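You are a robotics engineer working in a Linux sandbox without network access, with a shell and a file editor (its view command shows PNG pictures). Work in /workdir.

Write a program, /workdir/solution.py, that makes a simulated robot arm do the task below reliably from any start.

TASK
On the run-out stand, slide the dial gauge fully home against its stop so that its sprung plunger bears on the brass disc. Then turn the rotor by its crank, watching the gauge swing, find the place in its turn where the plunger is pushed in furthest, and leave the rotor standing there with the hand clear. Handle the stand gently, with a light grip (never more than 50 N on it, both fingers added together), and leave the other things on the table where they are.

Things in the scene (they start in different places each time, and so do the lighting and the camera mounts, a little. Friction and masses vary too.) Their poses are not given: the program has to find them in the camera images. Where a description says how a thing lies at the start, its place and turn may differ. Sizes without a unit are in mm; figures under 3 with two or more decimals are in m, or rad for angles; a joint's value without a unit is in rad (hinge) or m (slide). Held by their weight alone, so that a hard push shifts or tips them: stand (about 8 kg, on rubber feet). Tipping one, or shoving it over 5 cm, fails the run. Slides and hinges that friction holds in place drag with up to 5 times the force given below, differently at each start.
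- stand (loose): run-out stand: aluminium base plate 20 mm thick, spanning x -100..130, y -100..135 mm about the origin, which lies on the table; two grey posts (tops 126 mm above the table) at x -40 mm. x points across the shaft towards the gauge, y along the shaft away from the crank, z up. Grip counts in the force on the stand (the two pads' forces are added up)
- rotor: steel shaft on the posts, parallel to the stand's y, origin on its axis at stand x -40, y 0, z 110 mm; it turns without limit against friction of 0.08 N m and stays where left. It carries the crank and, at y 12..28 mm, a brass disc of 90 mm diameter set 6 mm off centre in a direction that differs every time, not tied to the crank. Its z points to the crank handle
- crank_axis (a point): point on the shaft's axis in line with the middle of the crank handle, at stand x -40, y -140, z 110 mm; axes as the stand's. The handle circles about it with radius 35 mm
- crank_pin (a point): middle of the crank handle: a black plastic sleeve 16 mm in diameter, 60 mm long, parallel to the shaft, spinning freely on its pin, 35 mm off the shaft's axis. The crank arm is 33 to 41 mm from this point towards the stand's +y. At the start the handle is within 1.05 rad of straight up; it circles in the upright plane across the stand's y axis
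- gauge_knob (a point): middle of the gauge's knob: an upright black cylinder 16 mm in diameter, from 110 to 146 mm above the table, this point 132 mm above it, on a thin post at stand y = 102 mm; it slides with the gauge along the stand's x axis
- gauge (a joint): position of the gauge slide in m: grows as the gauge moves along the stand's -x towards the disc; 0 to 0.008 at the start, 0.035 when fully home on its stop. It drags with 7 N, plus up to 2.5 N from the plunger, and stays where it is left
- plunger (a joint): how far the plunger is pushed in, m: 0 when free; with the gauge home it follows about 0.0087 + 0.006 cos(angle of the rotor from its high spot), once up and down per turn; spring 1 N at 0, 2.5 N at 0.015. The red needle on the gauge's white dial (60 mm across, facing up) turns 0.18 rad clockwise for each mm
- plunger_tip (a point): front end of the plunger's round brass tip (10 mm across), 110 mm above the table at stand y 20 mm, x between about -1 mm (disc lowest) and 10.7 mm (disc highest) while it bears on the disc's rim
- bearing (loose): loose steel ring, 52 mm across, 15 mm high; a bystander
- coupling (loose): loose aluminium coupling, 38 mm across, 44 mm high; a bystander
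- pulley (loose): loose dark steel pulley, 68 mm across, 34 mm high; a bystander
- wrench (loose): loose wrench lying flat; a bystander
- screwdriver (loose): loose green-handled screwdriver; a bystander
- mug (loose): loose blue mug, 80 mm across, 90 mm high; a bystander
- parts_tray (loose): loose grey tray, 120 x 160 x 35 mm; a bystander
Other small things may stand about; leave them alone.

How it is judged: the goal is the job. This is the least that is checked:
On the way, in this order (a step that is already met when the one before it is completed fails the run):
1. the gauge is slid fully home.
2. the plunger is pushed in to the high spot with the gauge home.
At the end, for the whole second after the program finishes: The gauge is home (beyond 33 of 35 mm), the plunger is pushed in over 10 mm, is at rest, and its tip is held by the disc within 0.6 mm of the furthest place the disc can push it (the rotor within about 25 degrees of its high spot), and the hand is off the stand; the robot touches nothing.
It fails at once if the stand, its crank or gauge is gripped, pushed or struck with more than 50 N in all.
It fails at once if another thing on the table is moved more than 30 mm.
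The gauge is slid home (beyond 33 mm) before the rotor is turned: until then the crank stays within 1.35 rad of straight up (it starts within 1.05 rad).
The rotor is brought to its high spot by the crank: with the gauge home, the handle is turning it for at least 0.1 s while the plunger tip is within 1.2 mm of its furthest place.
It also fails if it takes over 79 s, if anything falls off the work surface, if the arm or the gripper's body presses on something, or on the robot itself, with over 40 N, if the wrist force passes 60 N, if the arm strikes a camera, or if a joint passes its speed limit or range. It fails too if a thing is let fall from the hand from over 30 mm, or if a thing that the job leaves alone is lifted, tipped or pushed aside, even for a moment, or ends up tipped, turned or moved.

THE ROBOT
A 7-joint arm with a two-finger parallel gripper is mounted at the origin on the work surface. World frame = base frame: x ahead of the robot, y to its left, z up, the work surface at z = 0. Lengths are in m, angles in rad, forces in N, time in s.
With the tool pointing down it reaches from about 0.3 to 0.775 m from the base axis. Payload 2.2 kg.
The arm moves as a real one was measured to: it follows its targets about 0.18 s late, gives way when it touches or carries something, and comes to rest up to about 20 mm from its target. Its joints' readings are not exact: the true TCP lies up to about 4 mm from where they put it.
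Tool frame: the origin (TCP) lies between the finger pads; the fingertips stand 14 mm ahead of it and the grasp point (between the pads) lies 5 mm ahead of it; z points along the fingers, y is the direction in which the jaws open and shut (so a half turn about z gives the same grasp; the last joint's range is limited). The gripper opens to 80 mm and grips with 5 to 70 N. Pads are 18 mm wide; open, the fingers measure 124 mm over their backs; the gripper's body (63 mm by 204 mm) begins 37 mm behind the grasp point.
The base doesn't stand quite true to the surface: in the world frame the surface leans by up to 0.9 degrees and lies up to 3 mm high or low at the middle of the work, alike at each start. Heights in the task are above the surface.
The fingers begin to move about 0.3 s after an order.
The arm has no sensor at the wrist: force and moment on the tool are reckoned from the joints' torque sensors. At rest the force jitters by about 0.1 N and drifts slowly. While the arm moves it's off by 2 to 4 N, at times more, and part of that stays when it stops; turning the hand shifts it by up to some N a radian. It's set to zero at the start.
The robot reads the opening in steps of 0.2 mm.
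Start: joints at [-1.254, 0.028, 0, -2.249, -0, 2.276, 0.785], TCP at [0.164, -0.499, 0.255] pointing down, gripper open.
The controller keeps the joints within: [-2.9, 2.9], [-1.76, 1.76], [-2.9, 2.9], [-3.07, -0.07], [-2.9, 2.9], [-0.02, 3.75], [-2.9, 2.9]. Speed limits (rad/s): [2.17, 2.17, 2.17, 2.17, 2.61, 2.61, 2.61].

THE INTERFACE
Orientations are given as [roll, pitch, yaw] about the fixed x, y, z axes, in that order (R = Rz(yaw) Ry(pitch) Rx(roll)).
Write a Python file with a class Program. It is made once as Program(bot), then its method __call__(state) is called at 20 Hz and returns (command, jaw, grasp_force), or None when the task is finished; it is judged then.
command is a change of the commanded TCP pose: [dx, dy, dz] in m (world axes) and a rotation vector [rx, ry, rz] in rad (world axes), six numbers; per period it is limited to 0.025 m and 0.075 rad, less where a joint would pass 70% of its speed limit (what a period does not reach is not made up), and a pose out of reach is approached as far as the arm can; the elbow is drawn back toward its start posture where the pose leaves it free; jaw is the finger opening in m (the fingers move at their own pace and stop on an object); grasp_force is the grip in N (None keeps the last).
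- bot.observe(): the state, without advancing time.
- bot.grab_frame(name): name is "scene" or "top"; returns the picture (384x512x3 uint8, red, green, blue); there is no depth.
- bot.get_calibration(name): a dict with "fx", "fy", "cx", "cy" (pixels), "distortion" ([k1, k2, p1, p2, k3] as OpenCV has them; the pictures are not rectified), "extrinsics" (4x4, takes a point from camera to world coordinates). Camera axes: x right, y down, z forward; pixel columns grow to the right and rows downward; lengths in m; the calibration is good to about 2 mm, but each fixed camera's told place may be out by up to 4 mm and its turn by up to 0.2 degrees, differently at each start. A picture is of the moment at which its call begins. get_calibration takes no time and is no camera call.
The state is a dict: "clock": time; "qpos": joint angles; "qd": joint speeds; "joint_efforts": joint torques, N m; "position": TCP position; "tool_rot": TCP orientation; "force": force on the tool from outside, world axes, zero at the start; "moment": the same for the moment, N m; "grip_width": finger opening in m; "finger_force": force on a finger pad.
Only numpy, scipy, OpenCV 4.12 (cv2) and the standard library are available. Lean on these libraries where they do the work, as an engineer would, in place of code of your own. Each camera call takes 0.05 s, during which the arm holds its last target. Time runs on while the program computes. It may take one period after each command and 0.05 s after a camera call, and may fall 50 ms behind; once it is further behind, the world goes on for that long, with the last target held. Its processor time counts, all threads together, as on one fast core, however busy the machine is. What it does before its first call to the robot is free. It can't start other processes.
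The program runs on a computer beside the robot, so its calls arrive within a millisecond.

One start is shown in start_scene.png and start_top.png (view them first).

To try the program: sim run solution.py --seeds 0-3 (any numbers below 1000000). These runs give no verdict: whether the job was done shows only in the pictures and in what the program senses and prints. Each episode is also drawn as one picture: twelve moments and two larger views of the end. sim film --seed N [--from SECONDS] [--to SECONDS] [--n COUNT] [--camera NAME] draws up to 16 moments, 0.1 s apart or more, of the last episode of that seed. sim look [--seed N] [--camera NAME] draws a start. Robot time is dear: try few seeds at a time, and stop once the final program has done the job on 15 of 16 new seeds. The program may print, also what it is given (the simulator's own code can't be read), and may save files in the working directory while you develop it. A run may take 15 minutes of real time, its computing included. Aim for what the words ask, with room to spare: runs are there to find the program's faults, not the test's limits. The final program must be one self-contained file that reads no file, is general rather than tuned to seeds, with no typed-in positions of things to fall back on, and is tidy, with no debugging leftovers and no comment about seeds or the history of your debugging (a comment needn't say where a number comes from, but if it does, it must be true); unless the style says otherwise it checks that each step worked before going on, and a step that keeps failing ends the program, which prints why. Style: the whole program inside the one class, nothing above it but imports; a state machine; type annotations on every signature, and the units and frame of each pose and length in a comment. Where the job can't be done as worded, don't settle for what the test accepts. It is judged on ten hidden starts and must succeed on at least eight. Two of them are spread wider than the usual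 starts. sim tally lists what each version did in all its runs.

View /workdir/start_scene.png

View /workdir/start_top.png

```bash
cd /workdir; ls -la; sim --help; sim run --help; sim look --help; sim film --help; nproc; python3 -c "import matplotlib" 
```

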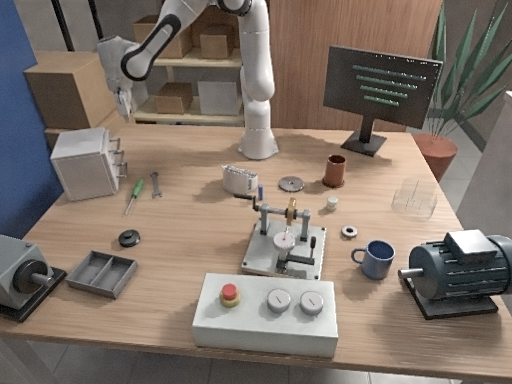

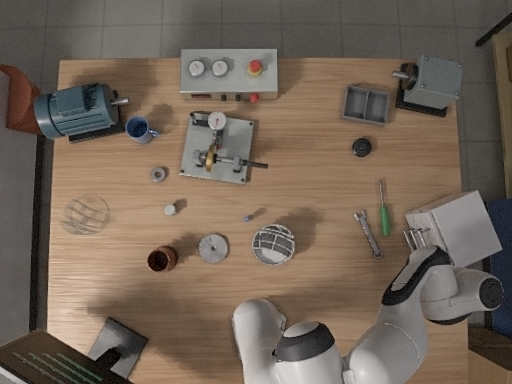

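```text
total 580
drwxr-xr-x  3 agent agent   4096 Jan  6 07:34 .
drwxr-xr-x 23 root  root    4096 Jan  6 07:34 ..
drwxr-xr-x  2 agent agent   4096 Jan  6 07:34 pics
-rw-r--r--  1 agent agent 293223 Jan  1  1970 start_scene.png
-rw-r--r--  1 agent agent 284548 Jan  1  1970 start_top.png
usage: sim [-h] {run,look,film,tally} ...

positional arguments:
  {run,look,film,tally}

options:
  -h, --help            show this help message and exit
usage: sim run [-h] [--seeds SEEDS] [--film] program

positional arguments:
  program

options:
  -h, --help     show this help message and exit
  --seeds SEEDS
  --film
usage: sim look [-h] [--seed SEED] [--camera CAMERA]

options:
  -h, --help       show this help message and exit
  --seed SEED
  --camera CAMERA
usage: sim film [-h] [--seed SEED] [--from START] [--to STOP] [--n N]
                [--camera CAMERA]

options:
  -h, --help       show this help message and exit
  --seed SEED
  --from START
  --to STOP
  --n N
  --camera CAMERA
4
Traceback (most recent call last):
  File "<string>", line 1, in <module>
    import matplotlib
ModuleNotFoundError: No module named 'matplotlib'
```

```bash
cd /workdir; mkdir -p data; cat > grab.py <<'E'
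import numpy as np, pickle, time, os
class Program:
    def __init__(s,bot):
        s.bot=bot
    def __call__(s,st):
        b=s.bot
        d={n:[b.grab_frame(n) for _ in range(3)] for n in('scene','top')}
        d['cal']={n:b.get_calibration(n) for n in('scene','top')}
        d['st']=st
        i=len(os.listdir('/workdir/data'))
        pickle.dump(d,open('/workdir/data/g%02d_%d.pkl'%(i,time.time_ns()%1000000),'wb'))
        print(i,d['cal'],st)
        return None
E
time sim run grab.py --seeds 0-1; ls data pics; sim tally
```

```text
seed 0: ran (1.6 s)
  peaks (forces smoothed over 0.04 s; joint_speed as a share of its limit): {'wrist_N': 0.09, 'joint_speed': 0.0}
  printed:
    1 {'scene': {'fx': 340.2508451715137, 'fy': 340.2508451715137, 'cx': 255.71654948615537, 'cy': 189.79192282605138, 'distortion': array([-0.00619746,  0.        ,  0.        ,  0.        ,  0.        ]), 'extrinsics': array([[-0.10346856,  0.62694263, -0.77216397,  1.35664483],
           [ 0.99459202,  0.07223977, -0.07461992,  0.12604802],
           [ 0.00899854, -0.77570894, -0.63102668,  0.84132098],
           [ 0.        ,  0.        ,  0.        ,  1.        ]])}, 'top': {'fx': 385.907642077015, 'fy': 385.907642077015, 'cx': 251.75317888201417, 'cy': 188.16323430908528, 'distortion': array([-0.07587598,  0.        ,  0.        ,  0.        ,  0.        ]), 'extrinsics': array([[-0.00590577, -0.99077662,  0.13537657,  0.29233993],
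           [-0.999979  ,  0.00621248,  0.00184325,  0.0205664 ],
           [-0.00266727, -0.13536285, -0.9907925 ,  1.37315532],
           [ 0.        ,  0.        ,  0.        ,  1.        ]])}} {'clock': 0.0, 'qpos': array([-1.25410208e+00,  2.76238787e-02,  1.04078014e-04, -2.25259083e+00,
           -8.91057876e-08,  2.27659071e+00,  7.85403983e-01]), 'qd': array([-0.00237775, -0.00045486, -0.00158083,  0.00061552,  0.00108901,
            0.00337077,  0.00041934]), 'joint_efforts': array([ -0.25325799, -29.40237751,  -0.21798359,  21.49575087,
             0.47930712,   2.43884826,   0.0298047 ]), 'position': array([ 0.16309868, -0.49749429,  0.25314457]), 'tool_rot': array([-3.14158987,  0.00362399, -1.25400495]), 'force': array([0., 0., 0.]), 'moment': array([-0.00243106, -0.0015725 , -0.00365671]), 'finger_force': 0.0, 'grip_width': 0.08058499999999999}
seed 1: ran (1.6 s)
  peaks (forces smoothed over 0.04 s; joint_speed as a share of its limit): {'wrist_N': 0.09, 'joint_speed': 0.0}
  printed:
    0 {'scene': {'fx': 340.2508451715137, 'fy': 340.2508451715137, 'cx': 255.71654948615537, 'cy': 189.79192282605138, 'distortion': array([-0.00619746,  0.        ,  0.        ,  0.        ,  0.        ]), 'extrinsics': array([[-0.07075699,  0.61237674, -0.78739328,  1.35884658],
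           [ 0.99743308,  0.05212992, -0.04908883,  0.10420673],
           [ 0.01098589, -0.78884549, -0.61449338,  0.80478322],
           [ 0.        ,  0.        ,  0.        ,  1.        ]])}, 'top': {'fx': 385.907642077015, 'fy': 385.907642077015, 'cx': 251.75317888201417, 'cy': 188.16323430908528, 'distortion': array([-0.07587598,  0.        ,  0.        ,  0.        ,  0.        ]), 'extrinsics': array([[-0.02004864, -0.98949077,  0.14319937,  0.27713798],
           [-0.99977395,  0.02085536,  0.00413465,  0.03028692],
           [-0.00707768, -0.1430841 , -0.98968523,  1.39573134],
           [ 0.        ,  0.        ,  0.        ,  1.        ]])}} {'clock': 0.0, 'qpos': array([-1.25409952e+00,  2.76262206e-02,  1.00514283e-04, -2.25259337e+00,
            6.32763088e-07,  2.27659747e+00,  7.85398932e-01]), 'qd': array([-0.00203203,  0.00042315,  0.00292979,  0.00266079,  0.00138579,
            0.0015762 ,  0.00109667]), 'joint_efforts': array([ -0.25270078, -29.39823136,  -0.21599038,  21.5006864 ,
             0.48300046,   2.44044067,   0.02973978]), 'position': array([ 0.1630983 , -0.49749463,  0.25314283]), 'tool_rot': array([-3.1415894 ,  0.00362212, -1.25400137]), 'force': array([0., 0., 0.]), 'moment': array([ 0.00360847, -0.00825602,  0.00244263]), 'finger_force': 0.0, 'grip_width': 0.08058499999999999}
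2 run
data:
g00_764089.pkl
g01_946848.pkl

pics:
version 1, grab.py: 2 runs, on seeds 0-1; peak wrist force 0 N, highest fall 0 mm, largest shift of a thing to be left alone 0 mm
The program as it stands hasn't run.

real	0m4.466s
user	0m0.029s
sys	0m0.008s
```

```bash
cd /workdir; rm data/*; sed -i 's/range(3)/range(4)/; s/print(i,d\[.cal.\],st)/print(i)/' grab.py; for s in 0 1 2 3 4 5 6 7 8 9 10 11; do sim run grab.py --seeds $s | tail -2 | tr '\n' ' '; done; ls data
cat > v.py <<'E'
import pickle,glob,cv2,numpy as np
fs=sorted(glob.glob('data/*.pkl'))
D=[pickle.load(open(f,'rb')) for f in fs]
for n in('top','scene'):
    ims=[np.mean(d[n],0).astype(np.uint8)[...,::-1] for d in D[:12]]
    cv2.imwrite(n+'_all.png',np.vstack([np.hstack(ims[i:i+4]) for i in(0,4,8)]))
    print(np.std(np.array(D[0][n],float),0).mean())
E
python3 v.py
```

View /workdir/top_all.png

View /workdir/scene_all.png

```text
    0 1 run     1 1 run     2 1 run     3 1 run     4 1 run     5 1 run     6 1 run     7 1 run     8 1 run     9 1 run     10 1 run     11 1 run g00_106150.pkl
g01_653444.pkl
g02_741724.pkl
g03_223846.pkl
g04_176307.pkl
g05_192443.pkl
g06_172784.pkl
g07_301269.pkl
g08_684201.pkl
g09_603745.pkl
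g10_778321.pkl
g11_690037.pkl
1.7049162876726696
1.7627792360113987
```

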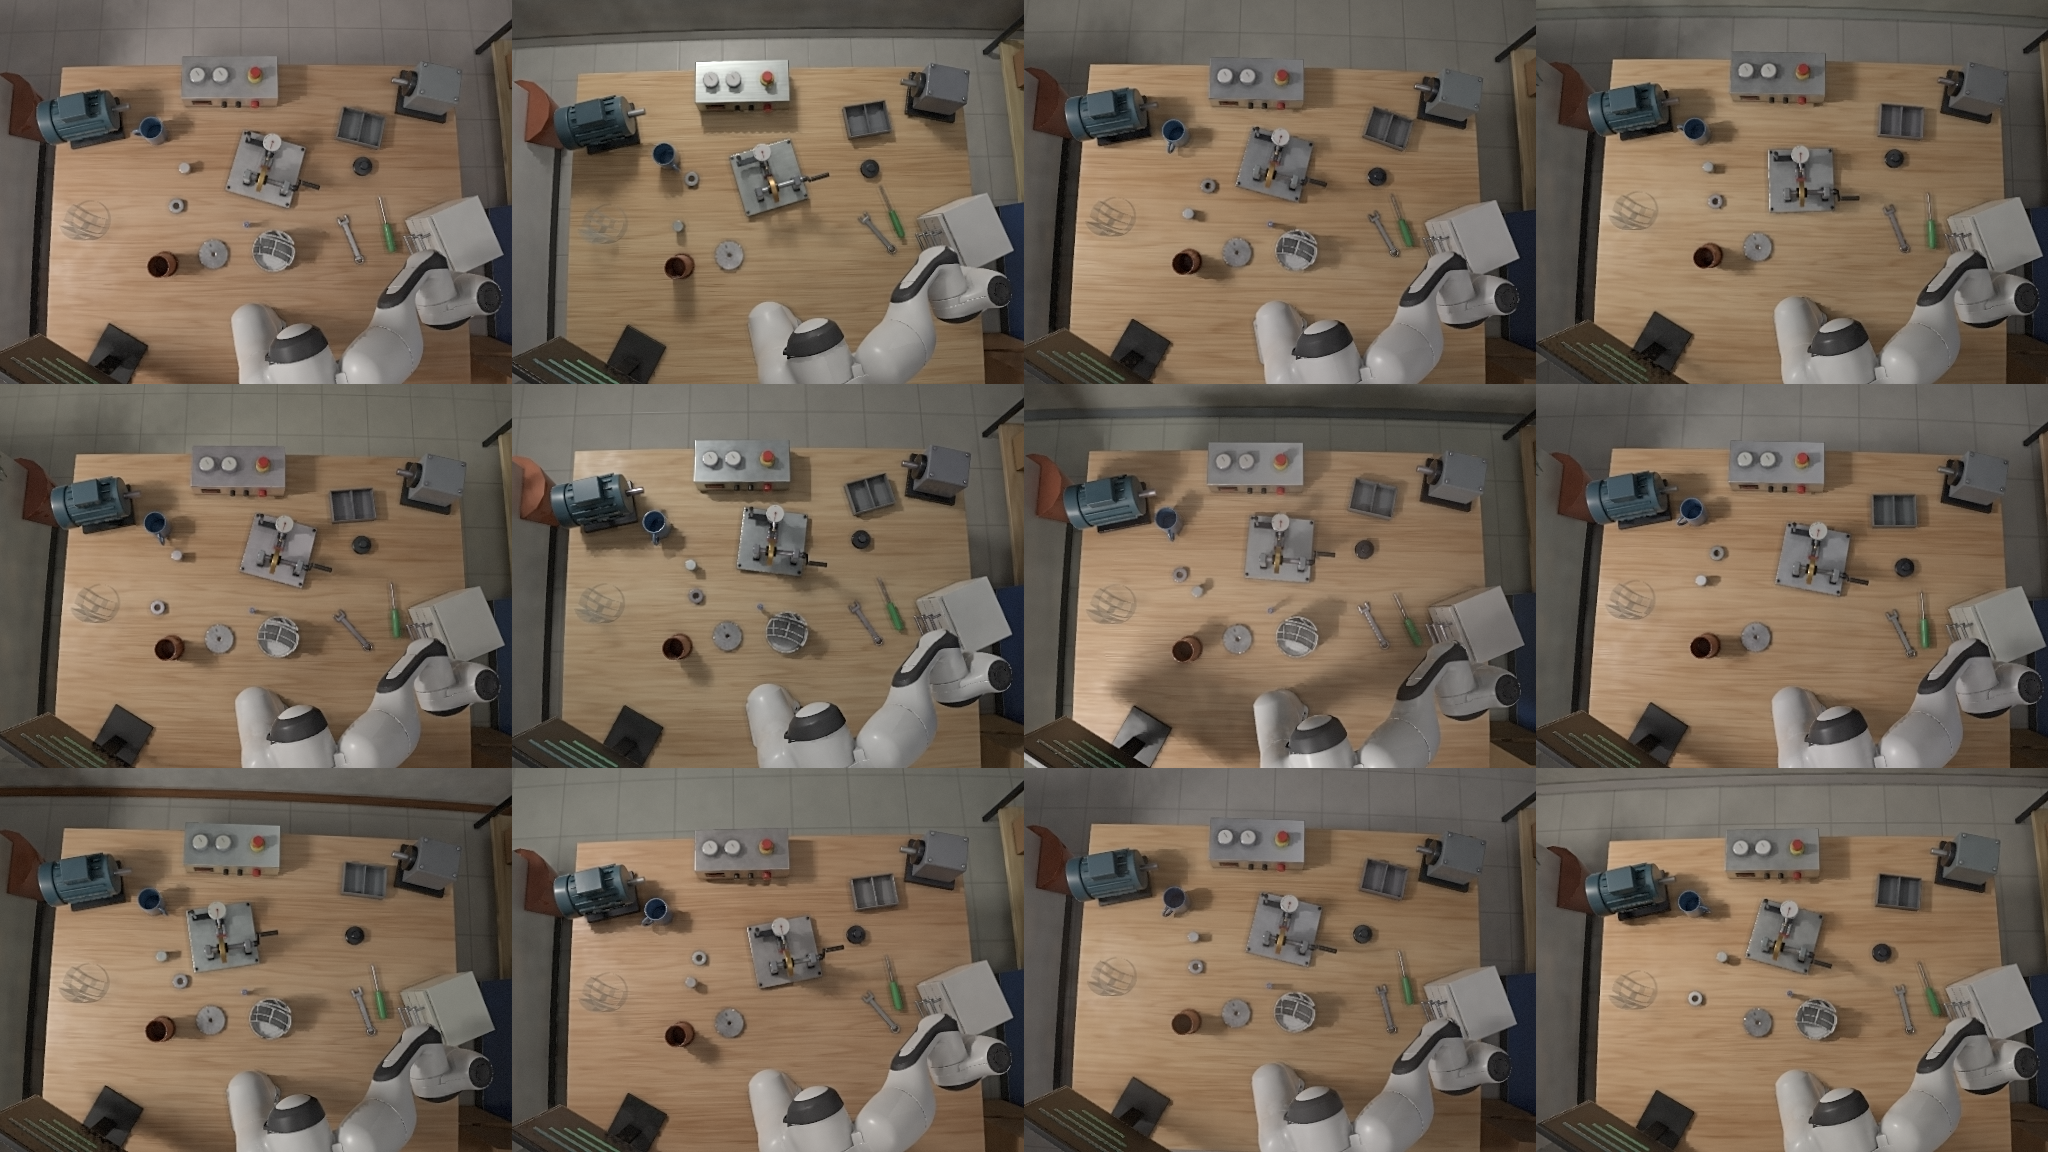

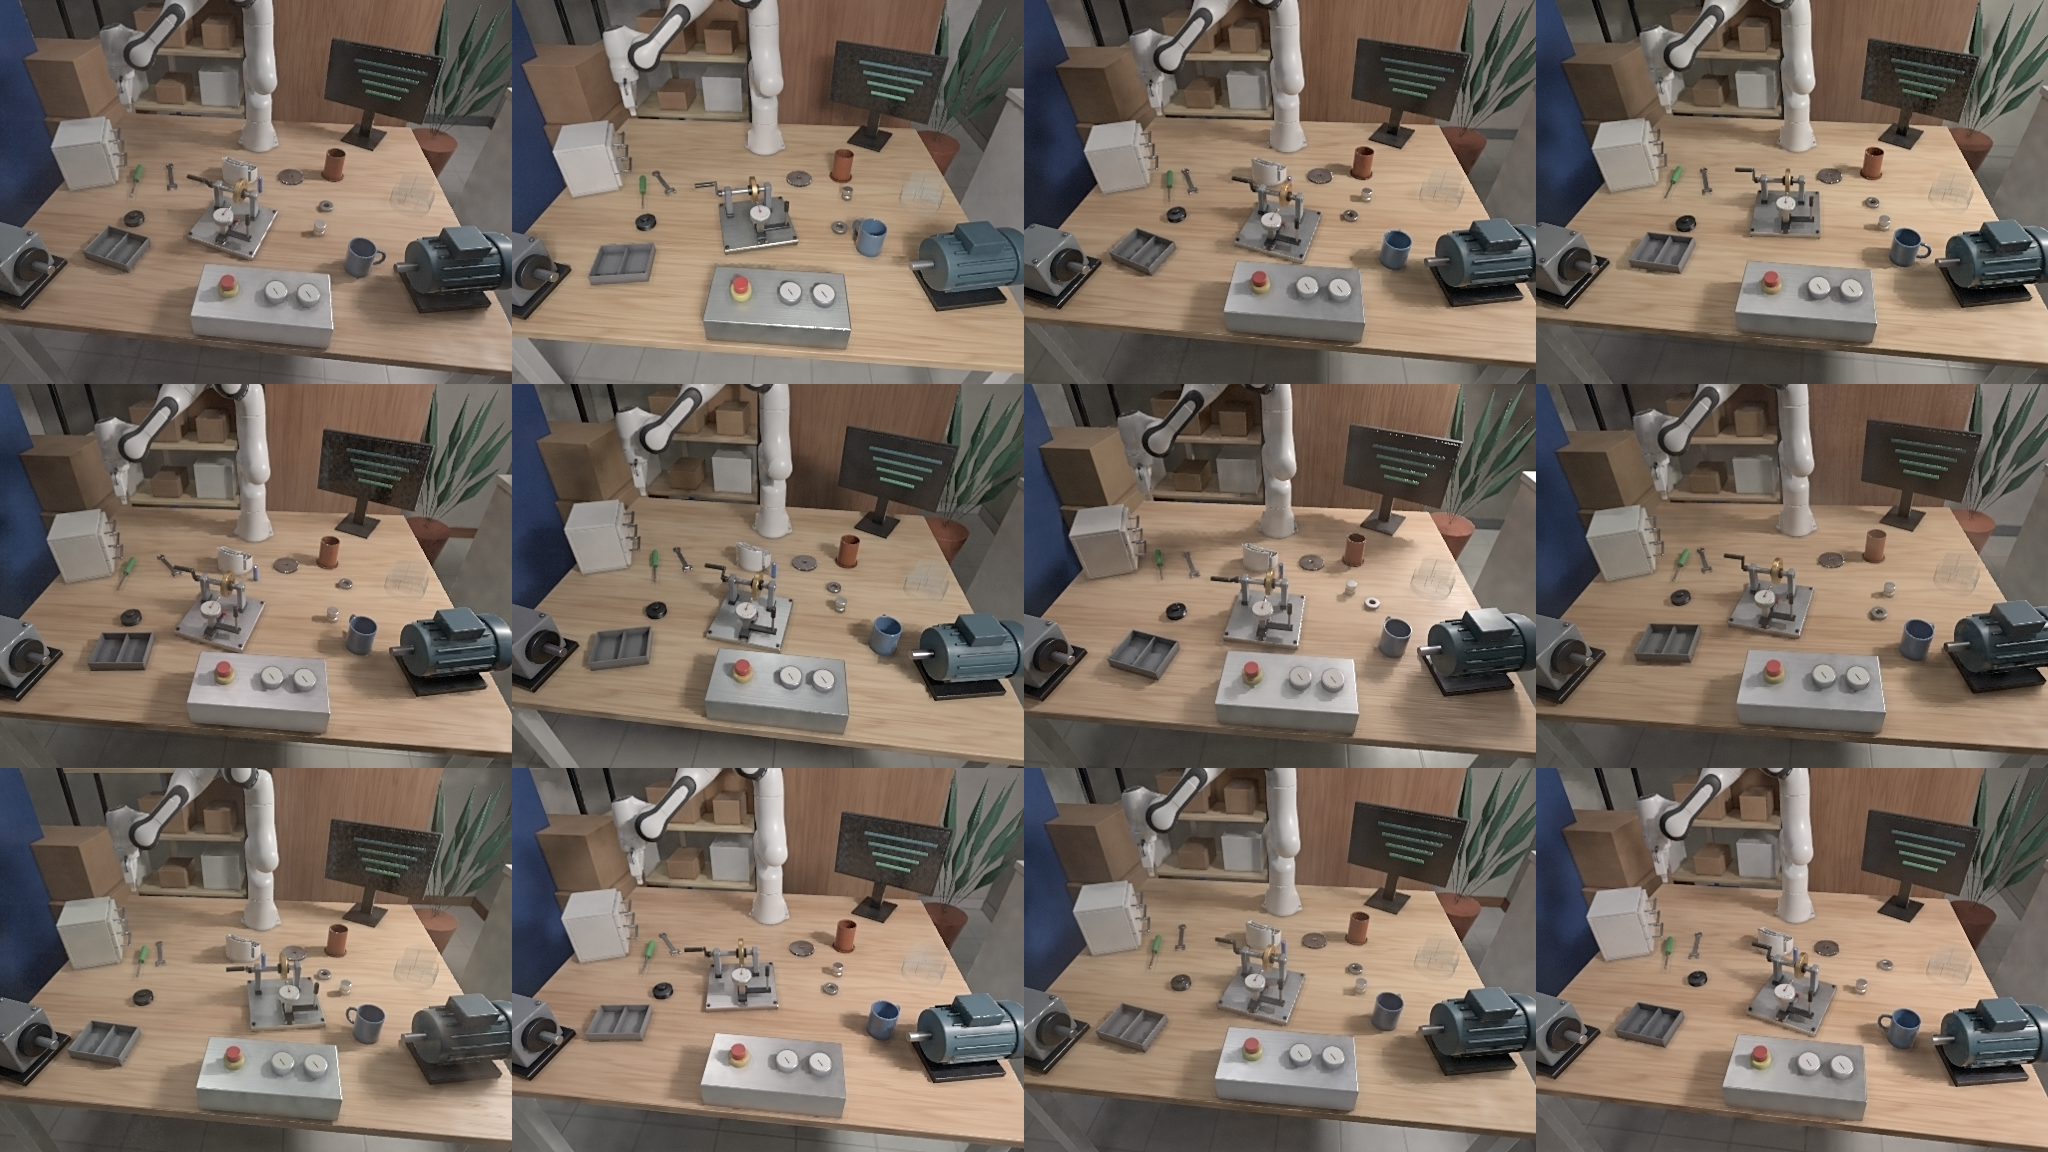

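```bash
cd /workdir; cat > v.py <<'E'
import pickle,glob,cv2,numpy as np
fs=sorted(glob.glob('data/*.pkl'))
D=[pickle.load(open(f,'rb')) for f in fs]
C={'top':[(272,168),(264,178),(256,165),(274,180),(284,166),(266,158)],'scene':[(232,212),(240,212),(254,214),(242,200),(220,220),(238,218)]}
for n in('top','scene'):
    ims=[]
    for d,(u,v) in zip(D,C[n]):
        im=np.mean(d[n],0).astype(np.uint8)[...,::-1]
        ims.append(cv2.resize(im[v-50:v+50,u-58:u+58],None,fx=6,fy=6,interpolation=cv2.INTER_CUBIC))
    cv2.imwrite(n+'_all.png',np.vstack([np.hstack(ims[i:i+3]) for i in(0,3)]))
E
python3 v.py
```

View /workdir/top_all.png

View /workdir/scene_all.png

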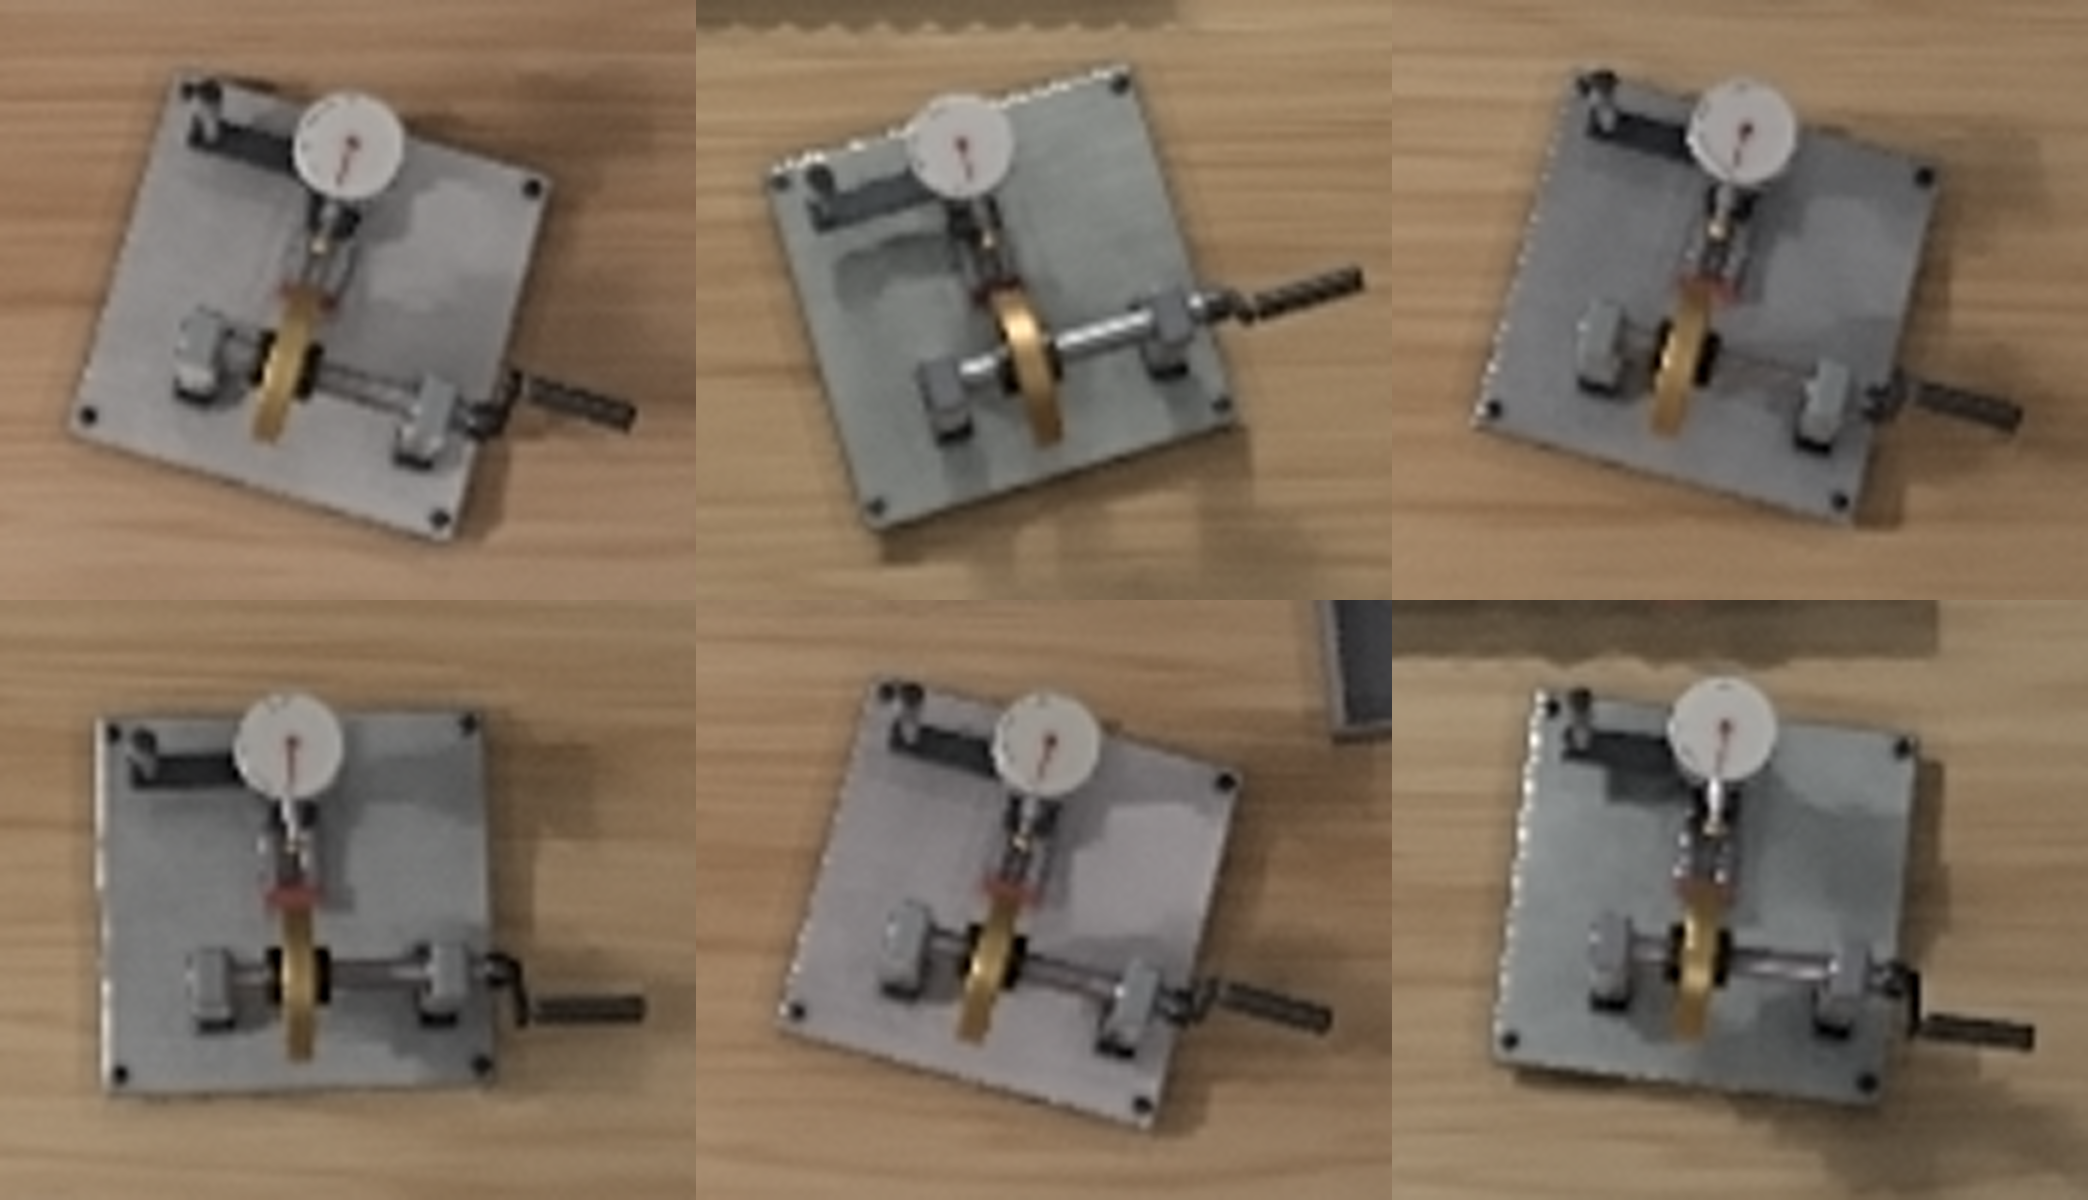

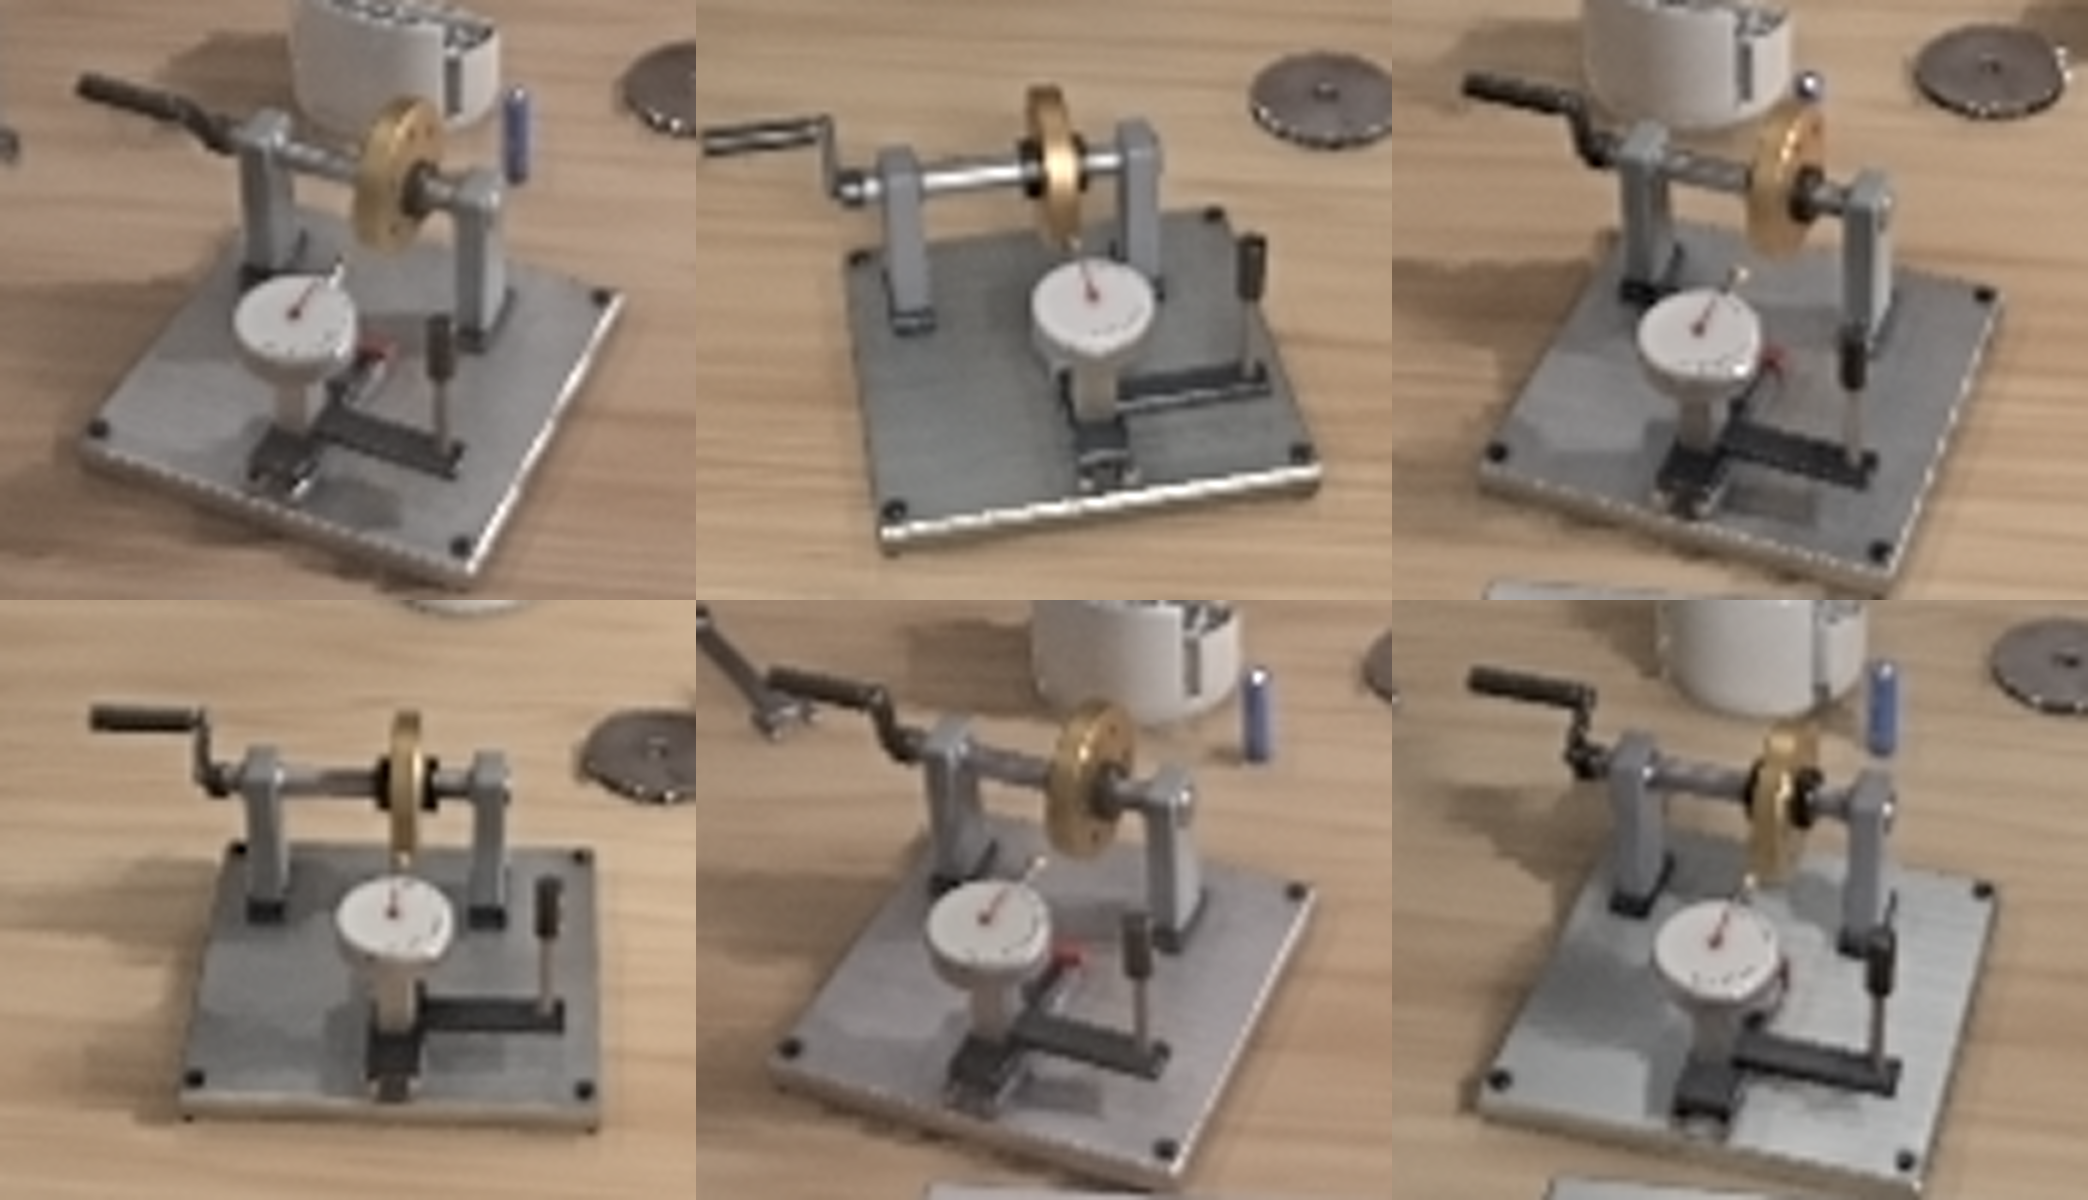

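```bash
cd /workdir; cat > p.py <<'E'
import pickle,glob,cv2,numpy as np,time
from scipy.optimize import least_squares
from scipy.ndimage import map_coordinates
D=[pickle.load(open(f,'rb')) for f in sorted(glob.glob('data/*.pkl'))]
def proj(c,P):
    T=c['extrinsics'];q=(P-T[:3,3])@T[:3,:3];n=q[...,:2]/q[...,2:]
    return n*(1+c['distortion'][0]*(n**2).sum(-1,keepdims=True))*[c['fx'],c['fy']]+[c['cx'],c['cy']]
def samp(im,uv): uv=uv.astype(np.float32);return cv2.remap(im,uv[...,0],uv[...,1],cv2.INTER_CUBIC,borderMode=cv2.BORDER_REPLICATE)
def W(p,P):
    c,s=np.cos(p[3]),np.sin(p[3]);return np.asarray(P)@np.array([[c,s,0],[-s,c,0],[0,0,1]])+p[:3]
B=np.array([[-88,-88,21],[118,-88,21],[118,123,21],[-88,123,21]])/1e3
def coarse(d):
    im=np.mean(d['top'],0).astype(np.float32);c=d['cal']['top']
    r=.003;X,Y=np.meshgrid(np.arange(.2,1.0,r),np.arange(-.5,.5,r),indexing='ij')
    def plane(z): return samp(im,proj(c,np.stack([X,Y,X*0+z],-1)))
    g=plane(.021).mean(-1)
    cl=cv2.morphologyEx(g,cv2.MORPH_CLOSE,np.ones((7,7)))
    spot=cv2.GaussianBlur(1-g/np.maximum(cl,1),(0,0),1.2)
    best=[]
    for yaw in np.arange(-np.pi,np.pi,.025):
        o=W(np.array([0,0,0,yaw]),B)[:,:2]/r
        s=sum(np.sqrt(np.maximum(0,cv2.warpAffine(spot,np.float32([[1,0,-b],[0,1,-a]]),spot.shape[::-1],flags=0))) for a,b in o) if abs(yaw)<.8 else None
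        if s is None: continue
        i=np.unravel_index(s.argmax(),s.shape);best.append((s[i],X[i],Y[i],0,yaw))
    return np.array(max(best))
def blob(im,uv,dark=True):
    g=im.mean(-1);cl=cv2.morphologyEx(g,cv2.MORPH_CLOSE,np.ones((7,7)));s=np.maximum(0,1-g/cl-.2)
    for _ in range(8):
        V,U=np.mgrid[:384,:512];w=s*np.exp(-((U-uv[0])**2+(V-uv[1])**2)/(2*1.5**2));uv=np.array([(w*U).sum(),(w*V).sum()])/w.sum()
    return uv
if __name__=='__main__':
  R={'top':[],'scene':[]};PP=[]
  for d in D:
    b=coarse(d);p=b[1:]
    ims={n:np.mean(d[n],0).astype(np.float32) for n in R}
    obs={n:np.array([blob(ims[n],u) for u in proj(d['cal'][n],W(p,B))]) for n in R}
    f=lambda p:np.concatenate([(proj(d['cal'][n],W(p,B))-obs[n]).ravel() for n in R])
    r=least_squares(f,p,loss='soft_l1',f_scale=.5);p=r.x;PP.append(p)
    print(b[0].round(2),p.round(4),r.fun.round(1))
    X,Y=np.meshgrid(np.arange(.15,-.13,-.001),np.arange(.15,-.2,-.001),indexing='ij')
    for n in R: R[n].append([samp(ims[n],proj(d['cal'][n],W(p,np.stack([X,Y,X*0+z],-1)))) for z in(.021,.125,.146)])
  np.save('pp.npy',PP)
  cv2.imwrite('o.png',cv2.resize(np.vstack([np.hstack(np.mean(R[n],0)) for n in R])[...,::-1],None,fx=2,fy=2))
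E
python3 p.py
```

View /workdir/o.png

```text
2.62 [ 0.5289 -0.042   0.0073 -0.3033] [-0.3  0.1  0.7  0.3 -1.5 -0.4  1.1 -0.1  3.  -0.7 -0.6  1.2  1.9 -4.2
 -1.2  1.7]
2.35 [ 0.5094 -0.0057 -0.0028  0.2719] [ 0.3 -0.2  0.1  0.2  2.  -0.   1.8 -0.2  1.4 -0.3  2.2  0.   0.2  0.3
  0.1 -0.1]
2.58 [ 0.5515  0.0152  0.007  -0.2447] [-0.7 -0.3 -0.7 -0.1 -2.4  1.   0.2 -0.   0.6 -6.5 -0.6  0.2 -1.3  0.5
 -1.1 -0.3]
2.59 [ 0.4751 -0.0128  0.0023  0.0496] [-1.1 -0.1 -1.1  0.1  0.1  0.1  0.3 -0.1  0.1 -0.8  0.1  0.2 -1.   0.3
 -0.7 -0.5]
2.71 [ 0.5477 -0.0671  0.0037 -0.2541] [-0.3 -0.2 -0.2 -0.2 -2.   0.1  0.6  0.2  3.3 -2.1  0.   0.1 -1.5  0.1
 -1.2  0.2]
2.69 [ 0.5637 -0.0219  0.0051 -0.139 ] [-0.7  0.1 -0.6  0.1  0.1 -0.1  0.2 -0.3 -4.7  7.   1.5 -0.3 -0.5 -0.2
 -0.1 -0.2]
2.33 [ 0.552  -0.0058  0.0011 -0.0797] [-1.4  0.  -0.8  0.3 -2.4 -0.1  0.4 -0.3 -0.8 -0.3  0.3 -0.2 -1.1  0.2
 -0.7  0. ]
2.57 [ 0.5095 -0.0546  0.0051 -0.1628] [-1.  -0.2 -0.8 -0.1  0.   0.2  0.2  0.   0.3 -2.   0.1  0.4 -1.2  0.2
 -1.2 -0.2]
2.64 [5.335e-01 1.036e-01 4.000e-04 1.663e-01] [-0.7 -0.1 -0.2  0.  -1.5  0.5  0.5 -0.7  0.6 -0.6 -0.1  0.1 -1.5  0.5
 -0.6 -0.3]
2.68 [ 0.4894 -0.0629  0.0074  0.1664] [-0.6  0.2 -1.   0.   0.1 -0.   0.1 -0.1 -0.1 -0.5  0.3  0.1 -0.8  0.4
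 -0.8 -0.3]
2.42 [ 0.5355 -0.0229 -0.     -0.2092] [-0.7 -0.1 -0.7  0.1 -2.6 -0.3  0.7  0.4  0.7 -3.1 -0.2  0.5 -1.8  0.1
 -1.6 -0.1]
2.64 [ 0.5328  0.0427  0.0018 -0.2834] [-0.1 -0.3  0.1 -0.1 -0.5  0.9  1.  -0.3  2.4 -0.1  0.4  0.  -0.6 -0.1
 -0.4 -0.1]
[ WARN:0@4.579] global loadsave.cpp:1063 imwrite_ Unsupported depth image for selected encoder is fallbacked to CV_8U.
```

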